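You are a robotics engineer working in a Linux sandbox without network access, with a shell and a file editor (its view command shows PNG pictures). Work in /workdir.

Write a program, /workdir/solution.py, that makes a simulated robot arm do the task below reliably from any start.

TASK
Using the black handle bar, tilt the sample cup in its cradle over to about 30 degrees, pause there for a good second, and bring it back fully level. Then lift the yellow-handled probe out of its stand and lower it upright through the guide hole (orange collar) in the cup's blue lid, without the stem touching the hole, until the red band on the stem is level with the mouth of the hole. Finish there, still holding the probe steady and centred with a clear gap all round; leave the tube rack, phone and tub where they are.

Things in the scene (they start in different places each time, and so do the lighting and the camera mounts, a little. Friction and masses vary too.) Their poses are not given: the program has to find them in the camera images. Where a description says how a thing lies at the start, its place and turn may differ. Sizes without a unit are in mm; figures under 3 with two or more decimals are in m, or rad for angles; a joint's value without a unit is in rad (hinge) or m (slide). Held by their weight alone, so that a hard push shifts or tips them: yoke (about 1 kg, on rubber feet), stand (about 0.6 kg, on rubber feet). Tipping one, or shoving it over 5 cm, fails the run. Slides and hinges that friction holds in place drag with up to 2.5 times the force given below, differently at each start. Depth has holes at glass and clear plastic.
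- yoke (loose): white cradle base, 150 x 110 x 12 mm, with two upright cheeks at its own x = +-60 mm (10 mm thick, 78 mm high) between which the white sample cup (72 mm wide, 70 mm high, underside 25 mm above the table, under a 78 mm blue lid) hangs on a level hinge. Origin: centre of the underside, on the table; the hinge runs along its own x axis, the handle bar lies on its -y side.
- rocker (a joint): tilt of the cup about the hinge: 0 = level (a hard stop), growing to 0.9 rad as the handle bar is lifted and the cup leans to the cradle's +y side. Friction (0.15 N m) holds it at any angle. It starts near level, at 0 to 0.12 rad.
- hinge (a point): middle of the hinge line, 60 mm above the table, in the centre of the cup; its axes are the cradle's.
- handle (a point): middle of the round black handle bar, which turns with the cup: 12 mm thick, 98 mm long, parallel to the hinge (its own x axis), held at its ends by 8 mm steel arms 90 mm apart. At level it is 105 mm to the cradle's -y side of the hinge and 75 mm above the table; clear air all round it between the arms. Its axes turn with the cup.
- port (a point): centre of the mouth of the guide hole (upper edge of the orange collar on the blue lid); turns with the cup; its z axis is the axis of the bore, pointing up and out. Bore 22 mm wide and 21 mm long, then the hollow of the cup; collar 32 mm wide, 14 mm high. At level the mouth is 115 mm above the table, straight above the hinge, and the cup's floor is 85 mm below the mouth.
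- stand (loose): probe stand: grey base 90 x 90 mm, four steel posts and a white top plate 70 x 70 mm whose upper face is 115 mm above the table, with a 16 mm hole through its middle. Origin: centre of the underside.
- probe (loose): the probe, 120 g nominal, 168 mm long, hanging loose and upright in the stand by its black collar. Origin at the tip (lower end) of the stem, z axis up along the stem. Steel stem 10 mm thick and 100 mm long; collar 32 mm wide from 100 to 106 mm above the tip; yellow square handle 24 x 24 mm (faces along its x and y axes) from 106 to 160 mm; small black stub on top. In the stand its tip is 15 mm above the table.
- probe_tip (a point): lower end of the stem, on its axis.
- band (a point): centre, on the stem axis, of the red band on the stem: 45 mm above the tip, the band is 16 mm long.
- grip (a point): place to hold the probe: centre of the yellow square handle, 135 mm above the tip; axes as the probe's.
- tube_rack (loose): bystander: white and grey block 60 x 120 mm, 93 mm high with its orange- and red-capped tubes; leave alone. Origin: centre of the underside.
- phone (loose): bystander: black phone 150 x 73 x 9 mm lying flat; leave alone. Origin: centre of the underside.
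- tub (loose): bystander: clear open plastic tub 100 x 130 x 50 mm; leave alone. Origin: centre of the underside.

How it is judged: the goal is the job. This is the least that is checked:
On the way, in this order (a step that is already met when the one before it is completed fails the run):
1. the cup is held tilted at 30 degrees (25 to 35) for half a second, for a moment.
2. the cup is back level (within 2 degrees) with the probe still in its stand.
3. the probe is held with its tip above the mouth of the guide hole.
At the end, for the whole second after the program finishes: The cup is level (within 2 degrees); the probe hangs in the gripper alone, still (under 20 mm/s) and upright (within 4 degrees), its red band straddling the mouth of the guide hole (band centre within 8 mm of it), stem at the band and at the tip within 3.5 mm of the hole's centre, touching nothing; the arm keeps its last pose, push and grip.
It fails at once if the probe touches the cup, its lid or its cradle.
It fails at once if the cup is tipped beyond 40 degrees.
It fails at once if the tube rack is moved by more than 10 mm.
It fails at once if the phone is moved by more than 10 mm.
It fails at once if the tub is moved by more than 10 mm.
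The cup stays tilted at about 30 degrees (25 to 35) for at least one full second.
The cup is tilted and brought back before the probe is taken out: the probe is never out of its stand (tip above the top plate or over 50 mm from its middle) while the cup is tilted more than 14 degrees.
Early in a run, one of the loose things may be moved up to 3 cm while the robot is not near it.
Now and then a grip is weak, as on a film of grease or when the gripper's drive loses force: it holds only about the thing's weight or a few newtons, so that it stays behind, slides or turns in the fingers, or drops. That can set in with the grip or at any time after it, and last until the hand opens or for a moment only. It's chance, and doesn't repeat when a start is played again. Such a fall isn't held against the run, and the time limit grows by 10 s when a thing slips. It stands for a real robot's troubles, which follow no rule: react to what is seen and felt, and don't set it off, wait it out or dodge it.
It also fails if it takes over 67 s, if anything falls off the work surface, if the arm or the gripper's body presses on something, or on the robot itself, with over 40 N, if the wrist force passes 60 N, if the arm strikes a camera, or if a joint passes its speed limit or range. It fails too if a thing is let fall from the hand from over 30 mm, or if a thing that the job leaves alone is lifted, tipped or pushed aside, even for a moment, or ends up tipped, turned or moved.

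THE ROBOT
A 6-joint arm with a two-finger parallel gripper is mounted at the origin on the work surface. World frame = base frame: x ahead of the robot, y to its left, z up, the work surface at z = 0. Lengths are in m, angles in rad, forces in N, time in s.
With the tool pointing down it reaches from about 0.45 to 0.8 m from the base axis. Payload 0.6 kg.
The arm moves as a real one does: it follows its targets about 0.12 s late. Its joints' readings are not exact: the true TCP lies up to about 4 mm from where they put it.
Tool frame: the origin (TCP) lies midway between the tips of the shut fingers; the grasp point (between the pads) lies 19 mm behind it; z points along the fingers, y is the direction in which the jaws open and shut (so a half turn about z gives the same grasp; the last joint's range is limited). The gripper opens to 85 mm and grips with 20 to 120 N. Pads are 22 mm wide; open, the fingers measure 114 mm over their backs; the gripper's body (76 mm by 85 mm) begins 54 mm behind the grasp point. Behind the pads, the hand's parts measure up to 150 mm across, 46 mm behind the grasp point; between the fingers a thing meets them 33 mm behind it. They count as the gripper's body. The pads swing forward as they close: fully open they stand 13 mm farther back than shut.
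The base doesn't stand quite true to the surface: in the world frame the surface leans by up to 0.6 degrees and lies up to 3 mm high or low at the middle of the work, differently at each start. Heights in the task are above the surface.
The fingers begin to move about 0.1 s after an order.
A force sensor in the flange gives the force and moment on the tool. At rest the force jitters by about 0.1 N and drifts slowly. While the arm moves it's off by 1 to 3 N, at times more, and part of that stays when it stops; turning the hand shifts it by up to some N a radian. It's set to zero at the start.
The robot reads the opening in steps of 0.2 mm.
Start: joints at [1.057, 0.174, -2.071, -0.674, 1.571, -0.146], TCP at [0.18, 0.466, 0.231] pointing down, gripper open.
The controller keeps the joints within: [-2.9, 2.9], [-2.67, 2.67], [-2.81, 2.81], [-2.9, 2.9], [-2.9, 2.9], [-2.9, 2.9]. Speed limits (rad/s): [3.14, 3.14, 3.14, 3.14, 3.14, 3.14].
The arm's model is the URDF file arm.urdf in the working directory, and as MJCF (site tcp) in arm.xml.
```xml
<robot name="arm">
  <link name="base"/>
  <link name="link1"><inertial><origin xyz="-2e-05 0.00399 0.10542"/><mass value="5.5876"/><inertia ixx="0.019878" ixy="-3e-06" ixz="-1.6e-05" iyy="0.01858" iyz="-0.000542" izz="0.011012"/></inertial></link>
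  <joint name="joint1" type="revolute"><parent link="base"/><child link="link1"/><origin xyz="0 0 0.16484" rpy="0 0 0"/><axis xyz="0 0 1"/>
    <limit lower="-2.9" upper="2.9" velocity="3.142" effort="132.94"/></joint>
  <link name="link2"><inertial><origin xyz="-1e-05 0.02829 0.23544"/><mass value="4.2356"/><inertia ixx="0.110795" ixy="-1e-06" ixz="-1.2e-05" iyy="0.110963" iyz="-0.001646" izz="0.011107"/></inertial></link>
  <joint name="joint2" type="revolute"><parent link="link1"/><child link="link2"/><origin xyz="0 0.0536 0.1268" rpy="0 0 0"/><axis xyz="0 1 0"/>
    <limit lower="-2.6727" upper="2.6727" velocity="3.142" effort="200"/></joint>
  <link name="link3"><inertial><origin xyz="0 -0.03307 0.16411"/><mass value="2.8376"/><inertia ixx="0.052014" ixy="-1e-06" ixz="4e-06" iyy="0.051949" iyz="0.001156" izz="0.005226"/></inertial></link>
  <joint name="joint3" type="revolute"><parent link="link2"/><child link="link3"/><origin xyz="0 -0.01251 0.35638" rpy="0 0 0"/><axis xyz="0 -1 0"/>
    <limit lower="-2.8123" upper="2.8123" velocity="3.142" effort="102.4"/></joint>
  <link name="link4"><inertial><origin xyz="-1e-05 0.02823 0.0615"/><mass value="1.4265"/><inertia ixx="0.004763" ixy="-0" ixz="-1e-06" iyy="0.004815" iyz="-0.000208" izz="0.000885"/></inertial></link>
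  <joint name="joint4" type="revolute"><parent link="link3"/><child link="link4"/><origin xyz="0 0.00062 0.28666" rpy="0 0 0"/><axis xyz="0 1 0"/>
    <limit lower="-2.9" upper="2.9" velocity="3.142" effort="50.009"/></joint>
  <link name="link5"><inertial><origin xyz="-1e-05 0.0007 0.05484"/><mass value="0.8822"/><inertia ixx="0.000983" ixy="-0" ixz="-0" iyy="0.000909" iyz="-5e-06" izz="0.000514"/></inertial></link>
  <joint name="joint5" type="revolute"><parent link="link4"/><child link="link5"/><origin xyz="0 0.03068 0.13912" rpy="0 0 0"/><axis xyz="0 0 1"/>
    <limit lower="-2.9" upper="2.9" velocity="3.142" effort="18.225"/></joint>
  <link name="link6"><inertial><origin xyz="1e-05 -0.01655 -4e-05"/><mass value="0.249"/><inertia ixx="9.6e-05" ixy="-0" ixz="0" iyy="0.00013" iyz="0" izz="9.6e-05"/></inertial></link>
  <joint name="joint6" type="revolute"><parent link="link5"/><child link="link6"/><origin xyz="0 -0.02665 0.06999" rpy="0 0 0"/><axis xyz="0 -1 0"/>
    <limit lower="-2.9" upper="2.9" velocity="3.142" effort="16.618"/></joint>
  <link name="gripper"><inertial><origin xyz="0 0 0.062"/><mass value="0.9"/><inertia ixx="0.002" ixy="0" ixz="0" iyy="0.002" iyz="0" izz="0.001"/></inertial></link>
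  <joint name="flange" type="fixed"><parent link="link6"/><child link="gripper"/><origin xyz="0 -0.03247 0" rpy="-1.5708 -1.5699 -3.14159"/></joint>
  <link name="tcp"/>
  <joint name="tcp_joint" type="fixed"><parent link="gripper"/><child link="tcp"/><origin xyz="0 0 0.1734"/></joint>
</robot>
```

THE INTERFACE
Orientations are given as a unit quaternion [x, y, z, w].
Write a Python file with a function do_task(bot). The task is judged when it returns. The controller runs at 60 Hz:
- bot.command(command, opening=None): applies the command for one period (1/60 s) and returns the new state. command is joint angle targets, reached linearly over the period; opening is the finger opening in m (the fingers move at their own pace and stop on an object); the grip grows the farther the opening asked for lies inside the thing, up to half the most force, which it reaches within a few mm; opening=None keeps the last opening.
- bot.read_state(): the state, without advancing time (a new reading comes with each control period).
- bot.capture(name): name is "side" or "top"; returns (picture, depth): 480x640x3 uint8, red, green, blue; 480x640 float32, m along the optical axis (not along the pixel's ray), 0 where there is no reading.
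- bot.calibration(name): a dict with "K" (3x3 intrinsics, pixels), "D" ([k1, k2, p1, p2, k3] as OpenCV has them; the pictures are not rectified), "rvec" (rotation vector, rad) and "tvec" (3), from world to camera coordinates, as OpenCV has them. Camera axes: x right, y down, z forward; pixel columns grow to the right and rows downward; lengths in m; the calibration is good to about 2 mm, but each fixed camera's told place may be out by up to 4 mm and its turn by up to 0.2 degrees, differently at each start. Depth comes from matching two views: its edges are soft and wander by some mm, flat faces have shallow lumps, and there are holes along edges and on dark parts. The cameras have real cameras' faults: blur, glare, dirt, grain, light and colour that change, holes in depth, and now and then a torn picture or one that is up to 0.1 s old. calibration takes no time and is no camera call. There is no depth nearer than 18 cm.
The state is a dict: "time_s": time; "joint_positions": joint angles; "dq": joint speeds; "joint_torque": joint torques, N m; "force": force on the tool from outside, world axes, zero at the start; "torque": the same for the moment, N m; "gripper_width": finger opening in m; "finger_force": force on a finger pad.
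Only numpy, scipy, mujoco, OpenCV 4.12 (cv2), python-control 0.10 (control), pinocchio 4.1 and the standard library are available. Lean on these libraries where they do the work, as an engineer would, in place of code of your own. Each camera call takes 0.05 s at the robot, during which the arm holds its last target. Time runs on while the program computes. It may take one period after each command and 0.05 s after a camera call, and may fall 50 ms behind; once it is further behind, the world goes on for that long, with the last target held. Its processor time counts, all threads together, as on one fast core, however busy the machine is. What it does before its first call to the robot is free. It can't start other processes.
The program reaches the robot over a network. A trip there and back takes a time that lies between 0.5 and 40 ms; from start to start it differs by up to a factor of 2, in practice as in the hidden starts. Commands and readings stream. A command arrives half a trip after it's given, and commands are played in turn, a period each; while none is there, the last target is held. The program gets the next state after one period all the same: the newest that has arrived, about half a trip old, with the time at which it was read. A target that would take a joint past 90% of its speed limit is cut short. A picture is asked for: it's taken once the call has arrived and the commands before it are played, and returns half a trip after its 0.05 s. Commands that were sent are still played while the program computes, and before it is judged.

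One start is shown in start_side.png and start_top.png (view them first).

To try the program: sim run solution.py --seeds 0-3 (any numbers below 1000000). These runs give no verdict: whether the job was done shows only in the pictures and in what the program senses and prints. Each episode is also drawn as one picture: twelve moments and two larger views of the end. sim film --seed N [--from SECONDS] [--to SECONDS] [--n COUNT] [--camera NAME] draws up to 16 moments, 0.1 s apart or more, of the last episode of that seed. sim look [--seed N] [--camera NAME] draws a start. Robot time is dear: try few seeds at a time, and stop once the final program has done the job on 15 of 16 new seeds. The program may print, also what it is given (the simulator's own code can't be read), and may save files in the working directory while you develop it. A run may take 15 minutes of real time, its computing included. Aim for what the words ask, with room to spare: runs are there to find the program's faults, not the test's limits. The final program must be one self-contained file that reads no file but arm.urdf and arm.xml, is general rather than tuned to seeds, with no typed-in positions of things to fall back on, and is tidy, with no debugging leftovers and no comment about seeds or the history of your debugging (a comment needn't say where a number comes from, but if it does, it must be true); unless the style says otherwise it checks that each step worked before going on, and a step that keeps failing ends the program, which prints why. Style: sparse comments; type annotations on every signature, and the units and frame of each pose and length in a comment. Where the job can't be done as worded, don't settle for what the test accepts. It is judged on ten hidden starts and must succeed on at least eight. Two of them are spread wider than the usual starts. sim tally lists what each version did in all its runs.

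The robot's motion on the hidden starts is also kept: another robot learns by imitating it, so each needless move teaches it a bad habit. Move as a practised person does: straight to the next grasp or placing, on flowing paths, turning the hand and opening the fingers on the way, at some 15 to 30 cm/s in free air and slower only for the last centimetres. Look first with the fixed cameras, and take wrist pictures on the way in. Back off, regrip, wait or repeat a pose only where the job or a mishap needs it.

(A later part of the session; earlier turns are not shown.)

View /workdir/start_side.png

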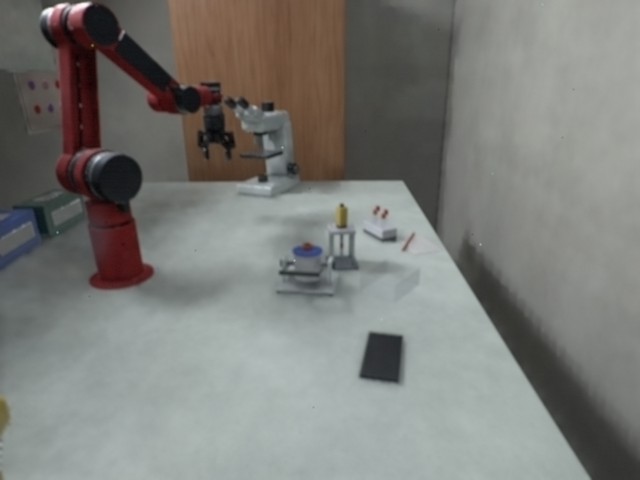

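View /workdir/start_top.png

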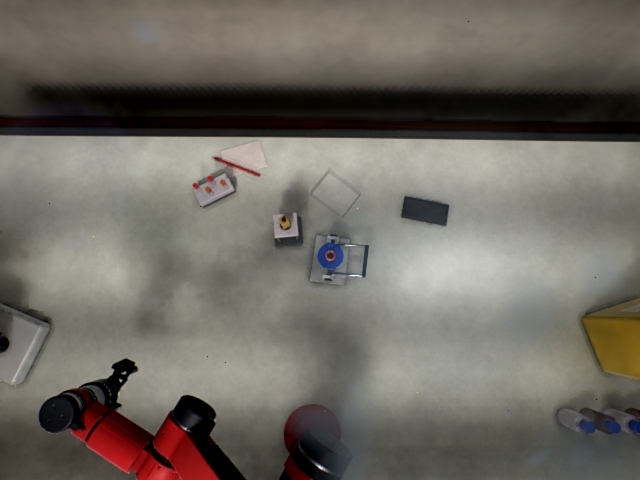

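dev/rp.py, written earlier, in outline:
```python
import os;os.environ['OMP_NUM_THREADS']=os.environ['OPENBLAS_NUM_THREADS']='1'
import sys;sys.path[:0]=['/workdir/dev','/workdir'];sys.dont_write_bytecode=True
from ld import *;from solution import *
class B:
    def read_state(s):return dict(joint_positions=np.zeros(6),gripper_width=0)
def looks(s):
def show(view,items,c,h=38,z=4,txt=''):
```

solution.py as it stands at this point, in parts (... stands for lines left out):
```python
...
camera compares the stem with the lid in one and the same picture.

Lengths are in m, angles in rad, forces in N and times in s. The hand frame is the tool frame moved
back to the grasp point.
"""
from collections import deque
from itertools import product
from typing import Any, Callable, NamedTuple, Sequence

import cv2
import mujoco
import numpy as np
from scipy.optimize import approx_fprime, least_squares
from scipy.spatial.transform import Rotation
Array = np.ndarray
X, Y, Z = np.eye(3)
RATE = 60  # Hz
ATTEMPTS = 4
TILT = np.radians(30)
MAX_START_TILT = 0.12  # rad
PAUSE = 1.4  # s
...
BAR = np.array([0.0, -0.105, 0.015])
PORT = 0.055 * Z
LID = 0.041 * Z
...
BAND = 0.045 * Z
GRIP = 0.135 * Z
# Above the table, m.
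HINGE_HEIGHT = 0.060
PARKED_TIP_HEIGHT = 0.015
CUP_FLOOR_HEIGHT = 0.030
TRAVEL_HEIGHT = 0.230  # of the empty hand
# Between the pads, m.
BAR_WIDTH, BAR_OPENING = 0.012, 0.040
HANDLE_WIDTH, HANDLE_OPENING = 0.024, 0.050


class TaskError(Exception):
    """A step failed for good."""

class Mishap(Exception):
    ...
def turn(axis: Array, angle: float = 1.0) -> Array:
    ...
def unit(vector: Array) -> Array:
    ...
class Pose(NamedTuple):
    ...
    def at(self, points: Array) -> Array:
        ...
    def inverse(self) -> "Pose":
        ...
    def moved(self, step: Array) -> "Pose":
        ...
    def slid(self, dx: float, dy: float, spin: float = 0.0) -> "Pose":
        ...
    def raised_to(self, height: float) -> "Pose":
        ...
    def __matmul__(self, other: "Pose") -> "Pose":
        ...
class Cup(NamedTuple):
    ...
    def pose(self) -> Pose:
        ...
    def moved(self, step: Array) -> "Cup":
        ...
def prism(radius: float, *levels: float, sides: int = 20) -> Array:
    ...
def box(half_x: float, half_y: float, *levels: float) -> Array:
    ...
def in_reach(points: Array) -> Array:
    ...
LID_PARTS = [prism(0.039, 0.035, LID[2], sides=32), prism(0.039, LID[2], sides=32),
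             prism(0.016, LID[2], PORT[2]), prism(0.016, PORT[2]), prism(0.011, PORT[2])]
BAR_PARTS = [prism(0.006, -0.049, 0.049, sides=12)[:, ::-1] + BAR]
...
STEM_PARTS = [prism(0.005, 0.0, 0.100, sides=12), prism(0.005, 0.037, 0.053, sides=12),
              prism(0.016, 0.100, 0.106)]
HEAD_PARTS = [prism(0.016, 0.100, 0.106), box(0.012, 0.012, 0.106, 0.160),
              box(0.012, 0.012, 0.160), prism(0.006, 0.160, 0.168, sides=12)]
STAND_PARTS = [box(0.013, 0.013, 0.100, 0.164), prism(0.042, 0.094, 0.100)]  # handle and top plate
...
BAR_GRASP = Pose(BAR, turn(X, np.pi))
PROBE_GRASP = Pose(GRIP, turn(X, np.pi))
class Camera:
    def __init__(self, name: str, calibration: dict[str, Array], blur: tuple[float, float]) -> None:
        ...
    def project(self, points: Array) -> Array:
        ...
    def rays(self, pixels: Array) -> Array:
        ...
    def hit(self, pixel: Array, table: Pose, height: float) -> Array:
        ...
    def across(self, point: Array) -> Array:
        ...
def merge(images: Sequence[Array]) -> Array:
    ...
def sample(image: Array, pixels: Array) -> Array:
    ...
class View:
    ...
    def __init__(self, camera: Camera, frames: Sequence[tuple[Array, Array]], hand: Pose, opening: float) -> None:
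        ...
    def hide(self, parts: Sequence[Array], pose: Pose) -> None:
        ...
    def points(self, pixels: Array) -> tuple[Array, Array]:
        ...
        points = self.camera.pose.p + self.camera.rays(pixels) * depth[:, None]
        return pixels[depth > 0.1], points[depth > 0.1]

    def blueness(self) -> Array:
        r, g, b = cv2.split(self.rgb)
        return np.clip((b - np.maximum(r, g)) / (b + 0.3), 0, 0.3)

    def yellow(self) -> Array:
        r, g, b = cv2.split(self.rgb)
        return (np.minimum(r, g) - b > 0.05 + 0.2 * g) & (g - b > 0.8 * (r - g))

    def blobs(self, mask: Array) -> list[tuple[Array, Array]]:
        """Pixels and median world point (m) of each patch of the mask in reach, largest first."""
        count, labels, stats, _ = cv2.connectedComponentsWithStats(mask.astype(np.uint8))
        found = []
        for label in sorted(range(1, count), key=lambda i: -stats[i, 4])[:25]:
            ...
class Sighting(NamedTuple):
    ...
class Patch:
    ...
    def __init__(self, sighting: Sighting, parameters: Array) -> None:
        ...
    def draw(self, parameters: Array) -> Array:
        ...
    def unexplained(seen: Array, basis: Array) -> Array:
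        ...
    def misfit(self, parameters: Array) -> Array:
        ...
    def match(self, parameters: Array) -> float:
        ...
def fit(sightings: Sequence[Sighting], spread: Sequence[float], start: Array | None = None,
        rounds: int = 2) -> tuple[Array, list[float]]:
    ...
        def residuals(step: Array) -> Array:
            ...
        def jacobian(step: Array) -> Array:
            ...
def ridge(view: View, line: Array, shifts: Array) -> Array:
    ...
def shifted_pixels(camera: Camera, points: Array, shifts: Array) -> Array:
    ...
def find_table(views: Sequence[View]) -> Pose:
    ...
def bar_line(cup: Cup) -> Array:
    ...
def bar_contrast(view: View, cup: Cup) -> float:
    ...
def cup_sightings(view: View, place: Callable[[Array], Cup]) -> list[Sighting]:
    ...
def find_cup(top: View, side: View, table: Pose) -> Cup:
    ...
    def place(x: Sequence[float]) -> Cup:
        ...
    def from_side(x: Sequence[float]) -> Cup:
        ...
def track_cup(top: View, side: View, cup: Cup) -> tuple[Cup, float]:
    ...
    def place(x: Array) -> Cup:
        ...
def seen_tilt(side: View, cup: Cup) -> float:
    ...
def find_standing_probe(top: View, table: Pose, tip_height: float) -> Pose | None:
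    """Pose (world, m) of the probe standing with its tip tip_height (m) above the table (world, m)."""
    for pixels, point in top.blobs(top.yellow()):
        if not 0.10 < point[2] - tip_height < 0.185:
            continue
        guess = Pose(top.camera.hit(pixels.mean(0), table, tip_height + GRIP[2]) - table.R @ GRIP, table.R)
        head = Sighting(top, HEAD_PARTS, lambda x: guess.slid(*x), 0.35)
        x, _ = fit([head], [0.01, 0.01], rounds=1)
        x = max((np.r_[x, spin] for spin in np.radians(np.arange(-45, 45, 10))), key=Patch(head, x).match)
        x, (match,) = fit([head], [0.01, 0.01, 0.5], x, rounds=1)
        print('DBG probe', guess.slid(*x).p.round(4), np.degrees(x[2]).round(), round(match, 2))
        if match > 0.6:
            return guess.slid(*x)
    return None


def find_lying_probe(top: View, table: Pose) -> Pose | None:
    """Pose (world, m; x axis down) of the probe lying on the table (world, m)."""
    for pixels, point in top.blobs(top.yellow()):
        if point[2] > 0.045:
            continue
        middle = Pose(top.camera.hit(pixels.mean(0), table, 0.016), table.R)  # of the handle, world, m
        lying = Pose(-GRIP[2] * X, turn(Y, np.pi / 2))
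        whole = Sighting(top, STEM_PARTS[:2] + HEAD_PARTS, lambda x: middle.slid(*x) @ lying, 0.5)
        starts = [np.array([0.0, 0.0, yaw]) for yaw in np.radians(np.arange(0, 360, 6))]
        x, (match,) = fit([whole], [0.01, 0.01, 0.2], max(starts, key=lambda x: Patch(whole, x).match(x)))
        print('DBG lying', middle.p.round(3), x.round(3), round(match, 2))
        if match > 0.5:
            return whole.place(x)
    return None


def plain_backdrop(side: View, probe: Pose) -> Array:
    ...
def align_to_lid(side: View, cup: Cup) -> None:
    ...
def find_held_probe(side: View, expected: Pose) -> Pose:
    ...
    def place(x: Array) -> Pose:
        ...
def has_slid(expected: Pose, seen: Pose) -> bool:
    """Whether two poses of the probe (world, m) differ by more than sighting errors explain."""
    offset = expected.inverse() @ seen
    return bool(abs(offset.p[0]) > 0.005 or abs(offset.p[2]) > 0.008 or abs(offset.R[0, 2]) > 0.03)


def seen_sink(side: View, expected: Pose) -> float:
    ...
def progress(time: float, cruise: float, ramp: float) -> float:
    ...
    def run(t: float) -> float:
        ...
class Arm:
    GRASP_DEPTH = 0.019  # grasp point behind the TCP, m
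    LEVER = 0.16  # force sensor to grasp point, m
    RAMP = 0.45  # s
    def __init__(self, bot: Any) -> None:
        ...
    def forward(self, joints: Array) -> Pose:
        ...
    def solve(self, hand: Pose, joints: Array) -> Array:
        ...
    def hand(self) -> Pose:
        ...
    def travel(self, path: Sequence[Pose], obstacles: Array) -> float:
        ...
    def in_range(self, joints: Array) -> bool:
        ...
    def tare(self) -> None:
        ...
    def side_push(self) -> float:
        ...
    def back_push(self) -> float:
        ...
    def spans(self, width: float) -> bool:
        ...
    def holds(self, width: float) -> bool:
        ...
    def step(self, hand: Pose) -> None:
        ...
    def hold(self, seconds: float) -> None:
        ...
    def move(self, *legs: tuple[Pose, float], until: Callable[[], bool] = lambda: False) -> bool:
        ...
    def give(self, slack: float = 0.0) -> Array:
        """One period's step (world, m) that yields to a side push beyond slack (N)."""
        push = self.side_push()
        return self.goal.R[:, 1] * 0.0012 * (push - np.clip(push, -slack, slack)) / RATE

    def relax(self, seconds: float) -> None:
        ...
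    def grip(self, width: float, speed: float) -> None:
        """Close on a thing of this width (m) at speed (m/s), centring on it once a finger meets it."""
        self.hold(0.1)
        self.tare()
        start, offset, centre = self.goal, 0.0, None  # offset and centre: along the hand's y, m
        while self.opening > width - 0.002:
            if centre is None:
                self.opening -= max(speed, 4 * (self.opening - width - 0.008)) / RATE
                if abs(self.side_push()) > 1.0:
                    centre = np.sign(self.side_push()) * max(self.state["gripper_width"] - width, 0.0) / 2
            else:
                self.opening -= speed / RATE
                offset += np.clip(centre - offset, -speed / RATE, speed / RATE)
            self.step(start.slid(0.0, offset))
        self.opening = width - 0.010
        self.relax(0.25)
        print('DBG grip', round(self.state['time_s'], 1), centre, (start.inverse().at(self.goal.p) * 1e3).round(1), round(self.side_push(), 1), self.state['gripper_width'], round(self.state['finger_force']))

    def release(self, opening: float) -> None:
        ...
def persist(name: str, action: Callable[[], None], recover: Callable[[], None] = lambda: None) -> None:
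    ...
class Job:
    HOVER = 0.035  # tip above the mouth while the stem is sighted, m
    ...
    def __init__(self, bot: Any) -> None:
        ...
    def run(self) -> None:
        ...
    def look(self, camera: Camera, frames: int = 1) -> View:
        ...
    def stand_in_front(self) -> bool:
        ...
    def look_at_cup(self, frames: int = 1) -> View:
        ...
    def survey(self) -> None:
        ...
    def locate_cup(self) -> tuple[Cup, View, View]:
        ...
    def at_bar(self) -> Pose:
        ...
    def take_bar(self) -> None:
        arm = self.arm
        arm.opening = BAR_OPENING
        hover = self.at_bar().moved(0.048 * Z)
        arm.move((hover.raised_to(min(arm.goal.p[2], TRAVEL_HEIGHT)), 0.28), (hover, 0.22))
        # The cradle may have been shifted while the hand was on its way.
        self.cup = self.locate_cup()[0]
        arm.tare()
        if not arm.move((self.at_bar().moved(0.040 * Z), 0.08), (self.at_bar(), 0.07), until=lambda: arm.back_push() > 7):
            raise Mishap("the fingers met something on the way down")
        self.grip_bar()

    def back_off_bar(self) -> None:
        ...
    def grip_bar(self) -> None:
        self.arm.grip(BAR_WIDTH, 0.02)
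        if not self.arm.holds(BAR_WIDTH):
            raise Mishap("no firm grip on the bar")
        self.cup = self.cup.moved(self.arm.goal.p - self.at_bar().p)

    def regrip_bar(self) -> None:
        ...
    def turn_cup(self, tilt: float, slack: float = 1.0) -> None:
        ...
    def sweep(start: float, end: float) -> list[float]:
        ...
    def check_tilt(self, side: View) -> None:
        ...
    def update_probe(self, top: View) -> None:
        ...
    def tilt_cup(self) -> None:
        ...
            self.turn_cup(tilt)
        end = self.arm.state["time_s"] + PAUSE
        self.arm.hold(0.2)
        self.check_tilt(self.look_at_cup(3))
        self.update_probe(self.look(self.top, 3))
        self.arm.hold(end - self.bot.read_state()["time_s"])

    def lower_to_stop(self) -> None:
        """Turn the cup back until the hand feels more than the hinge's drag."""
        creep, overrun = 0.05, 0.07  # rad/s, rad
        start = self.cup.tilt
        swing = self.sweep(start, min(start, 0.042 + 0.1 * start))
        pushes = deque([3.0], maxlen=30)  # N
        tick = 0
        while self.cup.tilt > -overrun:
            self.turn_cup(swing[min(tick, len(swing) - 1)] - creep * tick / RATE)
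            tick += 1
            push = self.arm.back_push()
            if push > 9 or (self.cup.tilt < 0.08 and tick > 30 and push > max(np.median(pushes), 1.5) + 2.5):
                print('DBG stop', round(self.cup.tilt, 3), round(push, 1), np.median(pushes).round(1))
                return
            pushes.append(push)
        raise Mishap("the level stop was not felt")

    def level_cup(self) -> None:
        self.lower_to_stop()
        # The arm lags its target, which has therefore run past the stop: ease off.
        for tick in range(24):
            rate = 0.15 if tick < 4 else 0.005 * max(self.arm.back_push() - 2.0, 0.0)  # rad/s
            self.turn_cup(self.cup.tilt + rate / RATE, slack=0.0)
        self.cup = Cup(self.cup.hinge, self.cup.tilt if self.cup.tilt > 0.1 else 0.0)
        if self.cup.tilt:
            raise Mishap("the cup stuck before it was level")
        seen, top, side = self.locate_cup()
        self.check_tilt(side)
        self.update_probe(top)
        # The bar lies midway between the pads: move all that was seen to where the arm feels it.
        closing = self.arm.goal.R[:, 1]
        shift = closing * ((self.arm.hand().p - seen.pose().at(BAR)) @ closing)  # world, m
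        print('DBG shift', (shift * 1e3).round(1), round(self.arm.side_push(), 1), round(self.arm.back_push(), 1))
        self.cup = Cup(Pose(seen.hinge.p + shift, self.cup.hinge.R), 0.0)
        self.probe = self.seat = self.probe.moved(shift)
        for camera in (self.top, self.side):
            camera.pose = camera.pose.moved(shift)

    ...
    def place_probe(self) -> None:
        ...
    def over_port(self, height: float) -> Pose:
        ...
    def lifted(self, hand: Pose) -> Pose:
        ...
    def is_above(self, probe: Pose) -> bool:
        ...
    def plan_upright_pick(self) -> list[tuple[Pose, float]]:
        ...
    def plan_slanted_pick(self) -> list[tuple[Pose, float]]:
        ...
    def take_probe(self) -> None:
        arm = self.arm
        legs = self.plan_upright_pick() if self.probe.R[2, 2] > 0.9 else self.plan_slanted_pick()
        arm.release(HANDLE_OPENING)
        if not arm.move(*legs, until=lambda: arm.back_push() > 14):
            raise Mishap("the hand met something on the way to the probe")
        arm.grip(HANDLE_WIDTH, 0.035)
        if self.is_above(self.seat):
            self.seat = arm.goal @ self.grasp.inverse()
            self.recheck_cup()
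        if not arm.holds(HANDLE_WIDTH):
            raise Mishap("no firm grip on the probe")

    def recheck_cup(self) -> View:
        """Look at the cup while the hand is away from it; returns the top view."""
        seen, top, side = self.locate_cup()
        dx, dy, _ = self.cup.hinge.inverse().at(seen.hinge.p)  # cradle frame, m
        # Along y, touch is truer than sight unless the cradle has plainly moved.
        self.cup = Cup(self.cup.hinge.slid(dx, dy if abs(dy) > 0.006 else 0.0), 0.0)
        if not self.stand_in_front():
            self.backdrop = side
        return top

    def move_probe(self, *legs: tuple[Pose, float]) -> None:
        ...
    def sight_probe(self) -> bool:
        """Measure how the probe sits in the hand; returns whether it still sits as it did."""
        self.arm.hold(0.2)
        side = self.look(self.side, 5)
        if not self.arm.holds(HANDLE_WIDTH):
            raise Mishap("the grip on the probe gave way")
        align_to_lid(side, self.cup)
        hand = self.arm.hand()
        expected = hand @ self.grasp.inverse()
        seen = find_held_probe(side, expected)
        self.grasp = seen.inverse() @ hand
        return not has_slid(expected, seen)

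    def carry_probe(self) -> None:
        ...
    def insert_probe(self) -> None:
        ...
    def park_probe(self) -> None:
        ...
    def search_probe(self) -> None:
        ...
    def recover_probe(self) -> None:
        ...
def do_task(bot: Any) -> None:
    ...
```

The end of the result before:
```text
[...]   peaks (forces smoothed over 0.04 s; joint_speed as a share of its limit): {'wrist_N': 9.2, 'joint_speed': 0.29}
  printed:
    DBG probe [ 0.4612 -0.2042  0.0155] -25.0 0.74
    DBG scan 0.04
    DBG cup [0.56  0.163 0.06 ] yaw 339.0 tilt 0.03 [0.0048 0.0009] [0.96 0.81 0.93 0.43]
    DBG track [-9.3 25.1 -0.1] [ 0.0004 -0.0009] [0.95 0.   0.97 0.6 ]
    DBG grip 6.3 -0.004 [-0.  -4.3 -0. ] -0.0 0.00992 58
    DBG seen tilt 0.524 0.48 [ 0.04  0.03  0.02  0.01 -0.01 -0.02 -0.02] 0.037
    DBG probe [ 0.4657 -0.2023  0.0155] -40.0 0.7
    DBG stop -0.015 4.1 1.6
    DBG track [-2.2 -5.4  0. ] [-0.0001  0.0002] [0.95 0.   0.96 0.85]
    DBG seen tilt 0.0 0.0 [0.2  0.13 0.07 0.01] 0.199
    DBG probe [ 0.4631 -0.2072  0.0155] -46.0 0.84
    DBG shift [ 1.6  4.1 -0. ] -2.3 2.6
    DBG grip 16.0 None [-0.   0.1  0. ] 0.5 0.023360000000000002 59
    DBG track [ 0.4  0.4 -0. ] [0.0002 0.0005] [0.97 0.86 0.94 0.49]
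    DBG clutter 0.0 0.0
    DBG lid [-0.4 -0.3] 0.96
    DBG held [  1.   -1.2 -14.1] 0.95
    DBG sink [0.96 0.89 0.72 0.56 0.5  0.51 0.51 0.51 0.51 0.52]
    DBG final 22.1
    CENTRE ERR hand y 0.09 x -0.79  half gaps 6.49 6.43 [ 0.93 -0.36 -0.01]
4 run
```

```bash
cd /workdir; cat > dev/t5.py <<'E'
from rp import *
ims=[]
for s in sys.argv[1:]:
    L=[l for l in load(s)['log'] if 3<l[2]['time_s']<15];t=np.array([l[2]['time_s'] for l in L])
    H=[ARM.forward(l[2]['joint_positions']) for l in L];F=np.array([l[2]['force'] for l in L]);T=np.array([l[2]['torque'] for l in L])
    i=[k for k,l in enumerate(L) if l[1]<.04][0];F-=F[i-4:i].mean(0);T-=T[i-4:i].mean(0)
    ims.append(plot(t,[[-f@h.R[:,2],-m@h.R[:,0]/.16,np.degrees(np.arcsin(h.R[2,1]))/3,m@h.R[:,1]/.16,l[2]['finger_force']/10] for f,m,h,l in zip(F,T,H,L)],s+' red back, green side, blue tilt/3, magenta roll',H=300))
cv2.imwrite('pics/z2.png',np.vstack(ims))
E
python dev/t5.py 3 9 0 11 1
cat > dev/t6.py <<'E'
from rp import *
L=looks(11);p=L[2].probe
grid([[show(v,[],p.at(GRIP),h=20,z=10) for v in L if v.camera.name=='top'][:4]],'pics/z.png')
E
python dev/t6.py
```

View /workdir/pics/z2.png

View /workdir/pics/z.png

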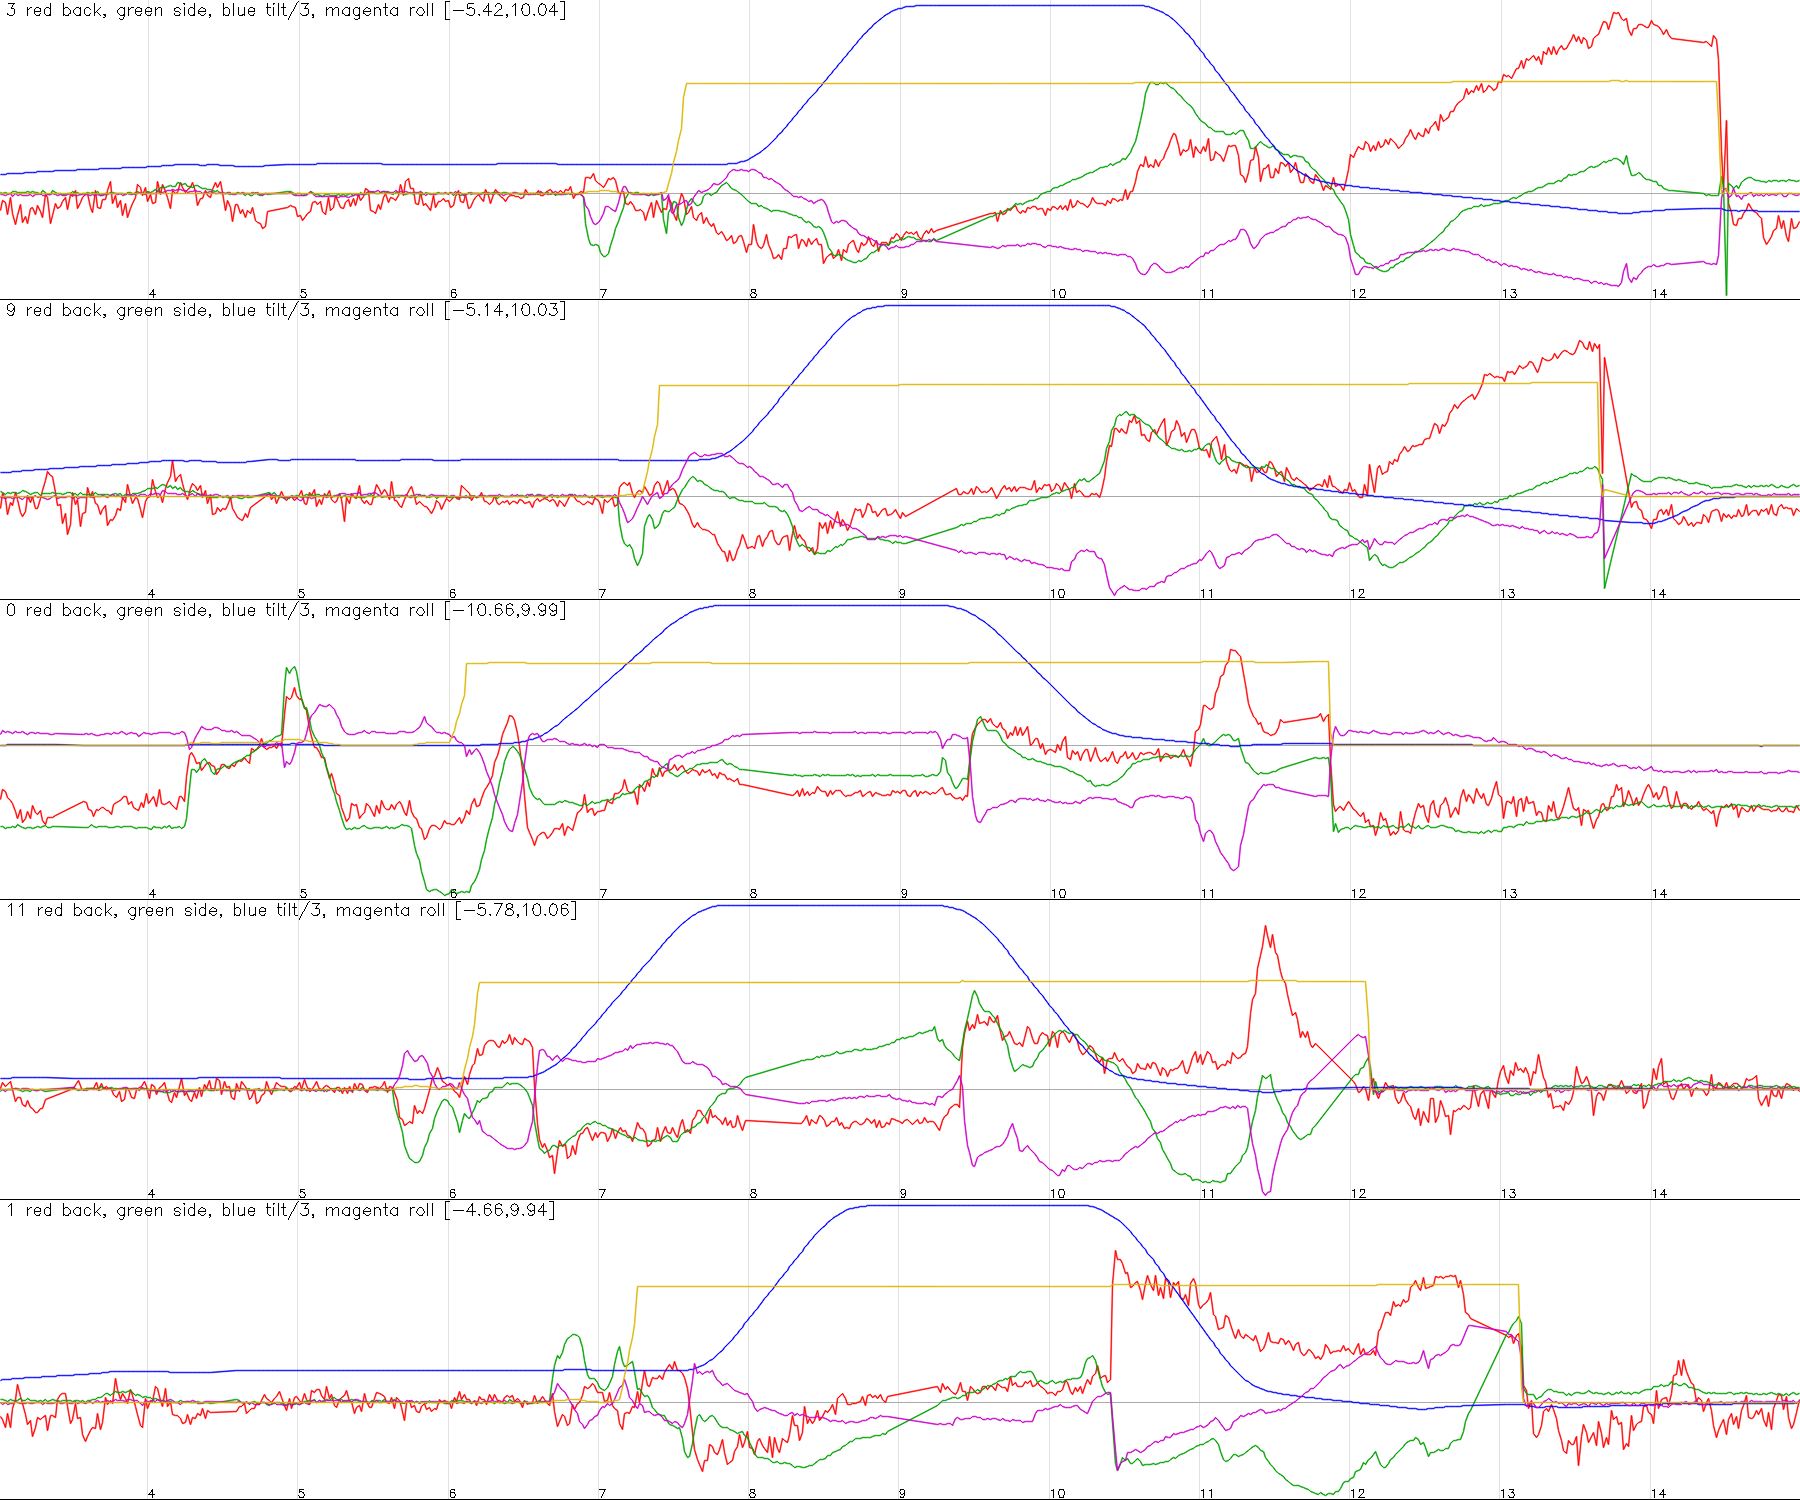

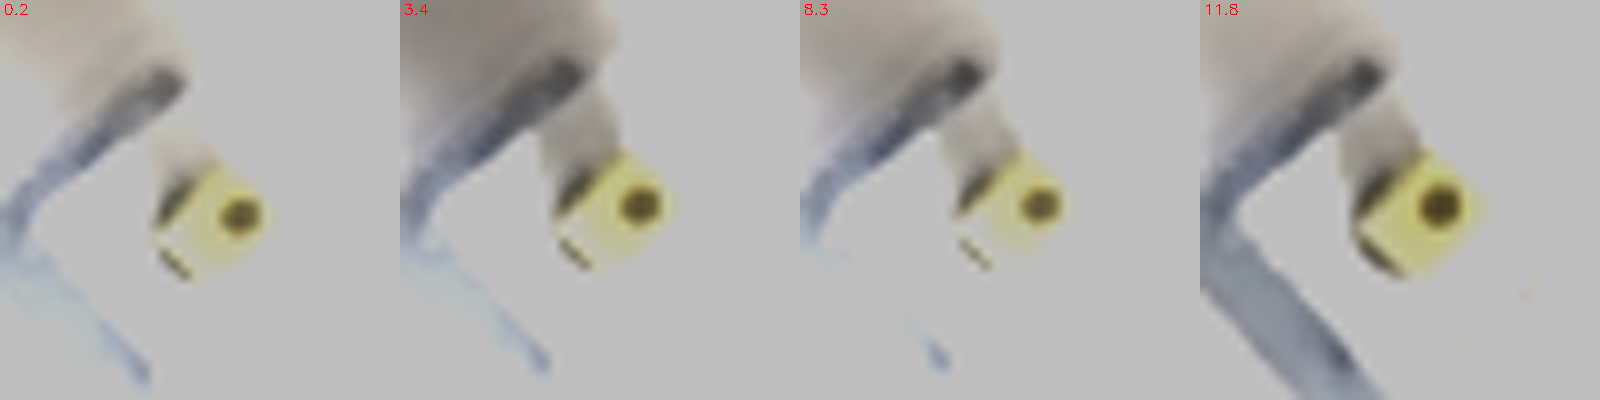

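```bash
cd /workdir; cat > dev/t5.py <<'E'
from rp import *
from scipy.ndimage import uniform_filter1d as uf
ims=[]
for s in sys.argv[1:]:
    L=[l for l in load(s)['log'] if 3<l[2]['time_s']<15];t=np.array([l[2]['time_s'] for l in L])
    H=[ARM.forward(l[2]['joint_positions']) for l in L];F=np.array([l[2]['force'] for l in L]);T=np.array([l[2]['torque'] for l in L])
    i=[k for k,l in enumerate(L) if l[1]<.04][0]-(40 if s in('0','10') else 0);F-=F[i-10:i].mean(0);T-=T[i-10:i].mean(0);o=[]
    for f,m,h in zip(F,T,H):
        c=h@BAR_GRASP.inverse();M=(m+np.cross(h.at(-.1544*Z)-c.p,f))@c.R[:,0]
        o.append([M*10,f@h.R[:,1],np.degrees(np.arcsin(h.R[2,1])).clip(-9,9),-f@h.R[:,2]])
    ims.append(plot(t,uf(np.array(o),4,axis=0),s+' red M*10, green Fside, blue tilt, magenta back',H=300,W=1200))
cv2.imwrite('pics/z2.png',np.hstack([np.vstack(ims[::2]),np.vstack(ims[1::2])]))
E
python dev/t5.py 3 9 0 11 1 2 8 10
```

View /workdir/pics/z2.png

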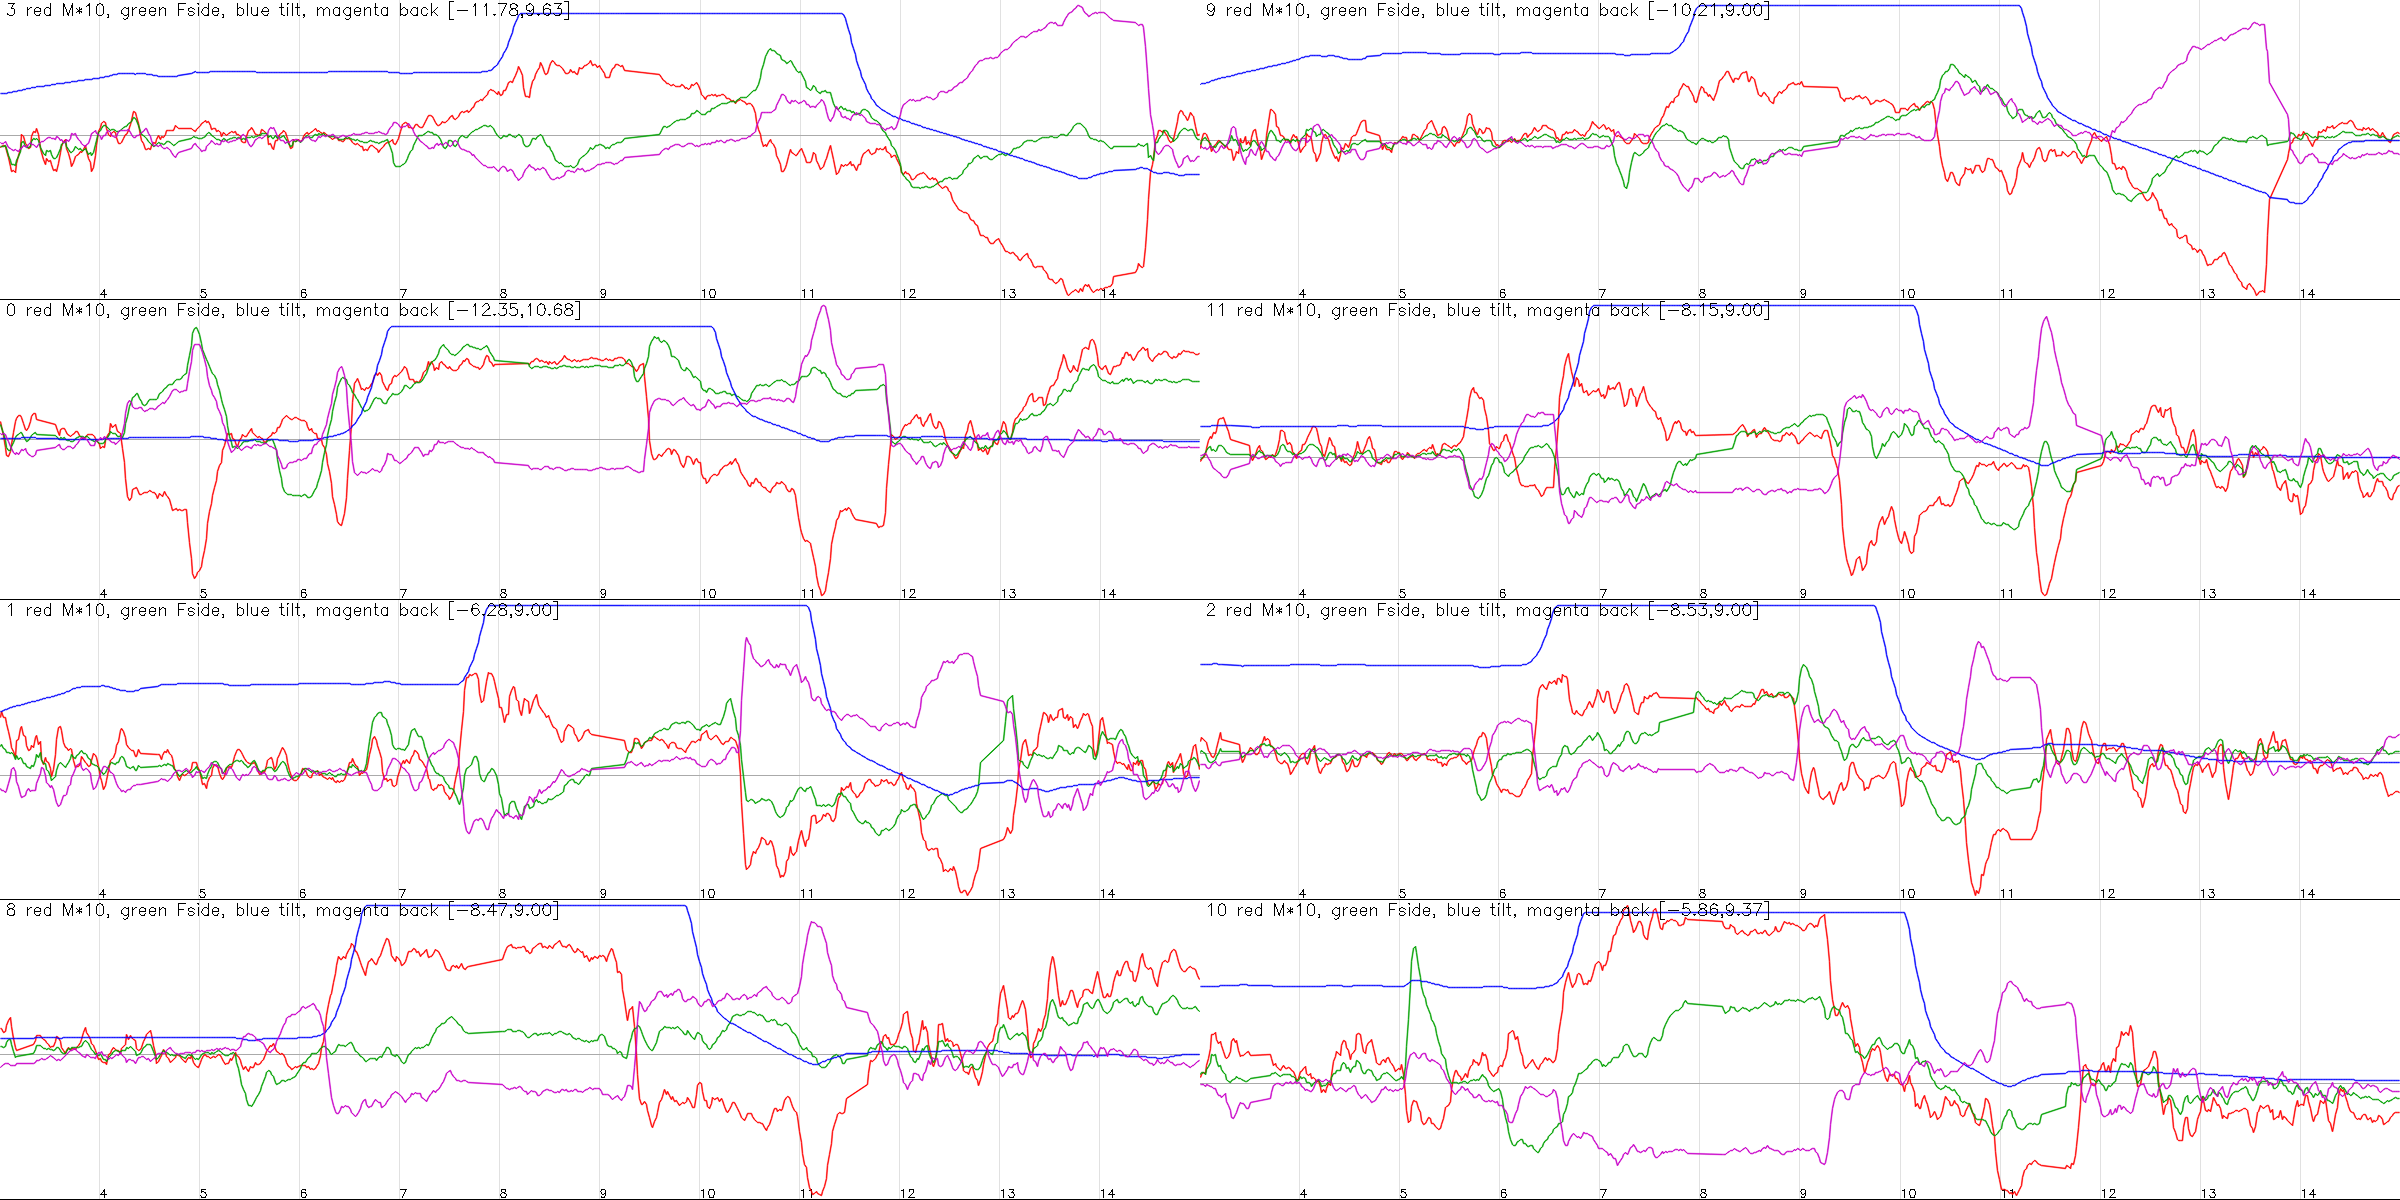

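```bash
cd /workdir; sed -n '1,8p' dev/e1.py > dev/ed.py; cat > dev/e2.py <<'E'
exec(open('dev/ed.py').read())
span("    def lower_to_stop","        seen, top, side = self.locate_cup()\n        self.check",'''    def lower_to_stop(self) -> None:
        """Turn the cup back, slowly at the end, until the hand feels more than the hinge's drag."""
        creep, overrun = 0.05, 0.07  # rad/s, rad
        start = self.cup.tilt
        swing = self.sweep(start, min(start, 0.042 + 0.1 * start))
        drag = 6.5  # least push felt near level, N
        tick = 0
        while self.cup.tilt > -overrun:
            self.turn_cup(swing[min(tick, len(swing) - 1)] - creep * tick / RATE)
            tick += 1
            push = self.arm.back_push()
            if self.cup.tilt < 0.08:
                drag = min(drag, max(push, 1.5))
            if push > drag + 2.5:
                print('DBG stop', round(self.cup.tilt, 3), round(push, 1), round(drag, 1))
                return
        raise Mishap("the level stop was not felt")

    def level_cup(self) -> None:
        self.lower_to_stop()
        # The arm lags its target, which has therefore run past the stop: ease off.
        for tick in range(27):
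            rate = 0.12 if tick < 4 else 0.008 * max(self.arm.back_push() - 2.0, 0.0)  # rad/s
            self.turn_cup(self.cup.tilt + rate / RATE, slack=0.0)
        if self.cup.tilt > 0.1:
            raise Mishap("the cup stuck before it was level")
        self.cup = Cup(self.cup.hinge, 0.0)
''')
rep("* 0.0012 *","* 0.0008 *")
rep('''        # Along y, touch is truer than sight unless the cradle has plainly moved.
        self.cup = Cup(self.cup.hinge.slid(dx, dy if abs(dy) > 0.006 else 0.0), 0.0)''','''        # Along y, touch is truer than sight for the first millimetre.
        self.cup = Cup(self.cup.hinge.slid(dx, dy - np.clip(dy, -0.001, 0.001)), 0.0)''')
rep("BAR_WIDTH, BAR_OPENING = 0.012, 0.040","BAR_WIDTH, BAR_OPENING = 0.012, 0.046")
rep('''        arm.move((hover.raised_to(min(arm.goal.p[2], TRAVEL_HEIGHT)), 0.28), (hover, 0.22))''','''        speed = float(np.clip(np.linalg.norm(hover.p - arm.goal.p) / 3.0, 0.16, 0.28))  # m/s
        arm.move((hover.raised_to(min(arm.goal.p[2], TRAVEL_HEIGHT)), speed), (hover, 0.18))''')
rep("(self.at_bar(), 0.07), until=lambda: arm.back_push() > 7","(self.at_bar(), 0.06), until=lambda: arm.back_push() > 6")
rep("        self.hold(0.1)\n        self.tare()\n","")
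rep("        self.arm.grip(BAR_WIDTH, 0.02)",'''        self.arm.hold(0.12)
        if abs(self.arm.side_push()) < 2.0:
            self.arm.tare()
        self.arm.grip(BAR_WIDTH, 0.02)''')
rep("        arm.grip(HANDLE_WIDTH, 0.035)","        arm.hold(0.1)\n        arm.tare()\n        arm.grip(HANDLE_WIDTH, 0.035)")
rep('''    def yellow(self) -> Array:
        r, g, b = cv2.split(self.rgb)
        return (np.minimum(r, g) - b > 0.05 + 0.2 * g) & (g - b > 0.8 * (r - g))
''','''    def yellow_blobs(self) -> Iterator[tuple[Array, Array]]:
        """Yellow patches as from blobs(): the strong ones, then those that glare has paled."""
        r, g, b = cv2.split(self.rgb)
        yellowness = (np.minimum(r, g) - b) / (g + 0.25) * (g - b > 0.8 * (r - g))
        for least in (0.2, 0.1, 0.04):
            yield from self.blobs(yellowness > least)
''')
rep("Callable, NamedTuple","Callable, Iterator, NamedTuple")
s=s.replace("top.blobs(top.yellow())","top.yellow_blobs()")
span("        x, _ = fit([head], [0.01, 0.01], rounds=1)","        print('DBG probe'",'''        fits = [fit([head], [0.01, 0.01, 0.5], np.array([0.0, 0.0, spin])) for spin in np.radians([-30, 0, 30])]
        x, (match,) = max(fits, key=lambda result: result[1])
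''')
rep('''        self.grasp = seen.inverse() @ hand
        return not has_slid(expected, seen)''','''        slid = has_slid(expected, seen)
        if not slid:
            # A firm grip keeps the probe's lean better than the camera sees it.
            seen = expected.moved(seen.at(BAND / 2) - expected.at(BAND / 2))
        self.grasp = seen.inverse() @ hand
        return not slid''')
rep("abs(offset.p[0]) > 0.005 or abs(offset.p[2]) > 0.008 or abs(offset.R[0, 2]) > 0.03","abs(offset.p[0]) > 0.006 or abs(offset.p[2]) > 0.008 or abs(offset.R[0, 2]) > 0.035")
open('solution.py','w').write(s)
E
python dev/e2.py; cat > dev/t6.py <<'E'
from rp import *
import time
for s in(11,9,2,5):
  L=looks(s);print(s)
  for v in [v for v in L if v.camera.name=='top'][:4]:
    v.camera=L[2].camera;t=time.time();find_standing_probe(v,L[2].table,.015)
  print(time.time()-t)
E
python dev/t6.py
cat >> dev/touch.py <<'E'
    a.move((home.moved(-.03 * Z), .04)); a.hold(.3); a.tare(); d = .03
    while d < .05 and (np.mean(a.wrenches, 0) - a.zero)[2] < 2.5:
        d += .006 / RATE; a.step(home.moved(-d * Z))
    print('BAND ABOVE MOUTH', round((home.p[2] - a.hand().p[2]) * 1e3 - 40, 1))
E
```

```text
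11
DBG probe [ 0.4636 -0.2042  0.0155] -27.0 0.74
DBG probe [ 0.464  -0.205   0.0155] 44.0 0.72
DBG probe [ 0.4657 -0.2024  0.0155] 43.0 0.69
DBG probe [ 0.4627 -0.2072  0.0155] -41.0 0.84
0.1334850788116455
9
DBG probe [0.5009 0.1914 0.015 ] -45.0 0.84
DBG probe [0.5018 0.1922 0.015 ] 42.0 0.82
DBG probe [0.5016 0.1923 0.015 ] -45.0 0.82
DBG probe [0.5017 0.1922 0.015 ] -46.0 0.8
0.12676048278808594
2
DBG probe [ 0.4409 -0.0733  0.0131] -17.0 0.82
DBG probe [ 0.4408 -0.0737  0.0131] -19.0 0.86
DBG probe [ 0.4409 -0.0732  0.0131] -13.0 0.83
DBG probe [ 0.4408 -0.0734  0.0131] -14.0 0.87
0.13917899131774902
5
DBG probe [0.5734 0.0788 0.0163] -46.0 0.87
DBG probe [0.5734 0.0789 0.0163] 35.0 0.85
DBG probe [0.5734 0.0789 0.0163] 35.0 0.85
DBG probe [0.5734 0.079  0.0163] 35.0 0.86
0.1590871810913086
```

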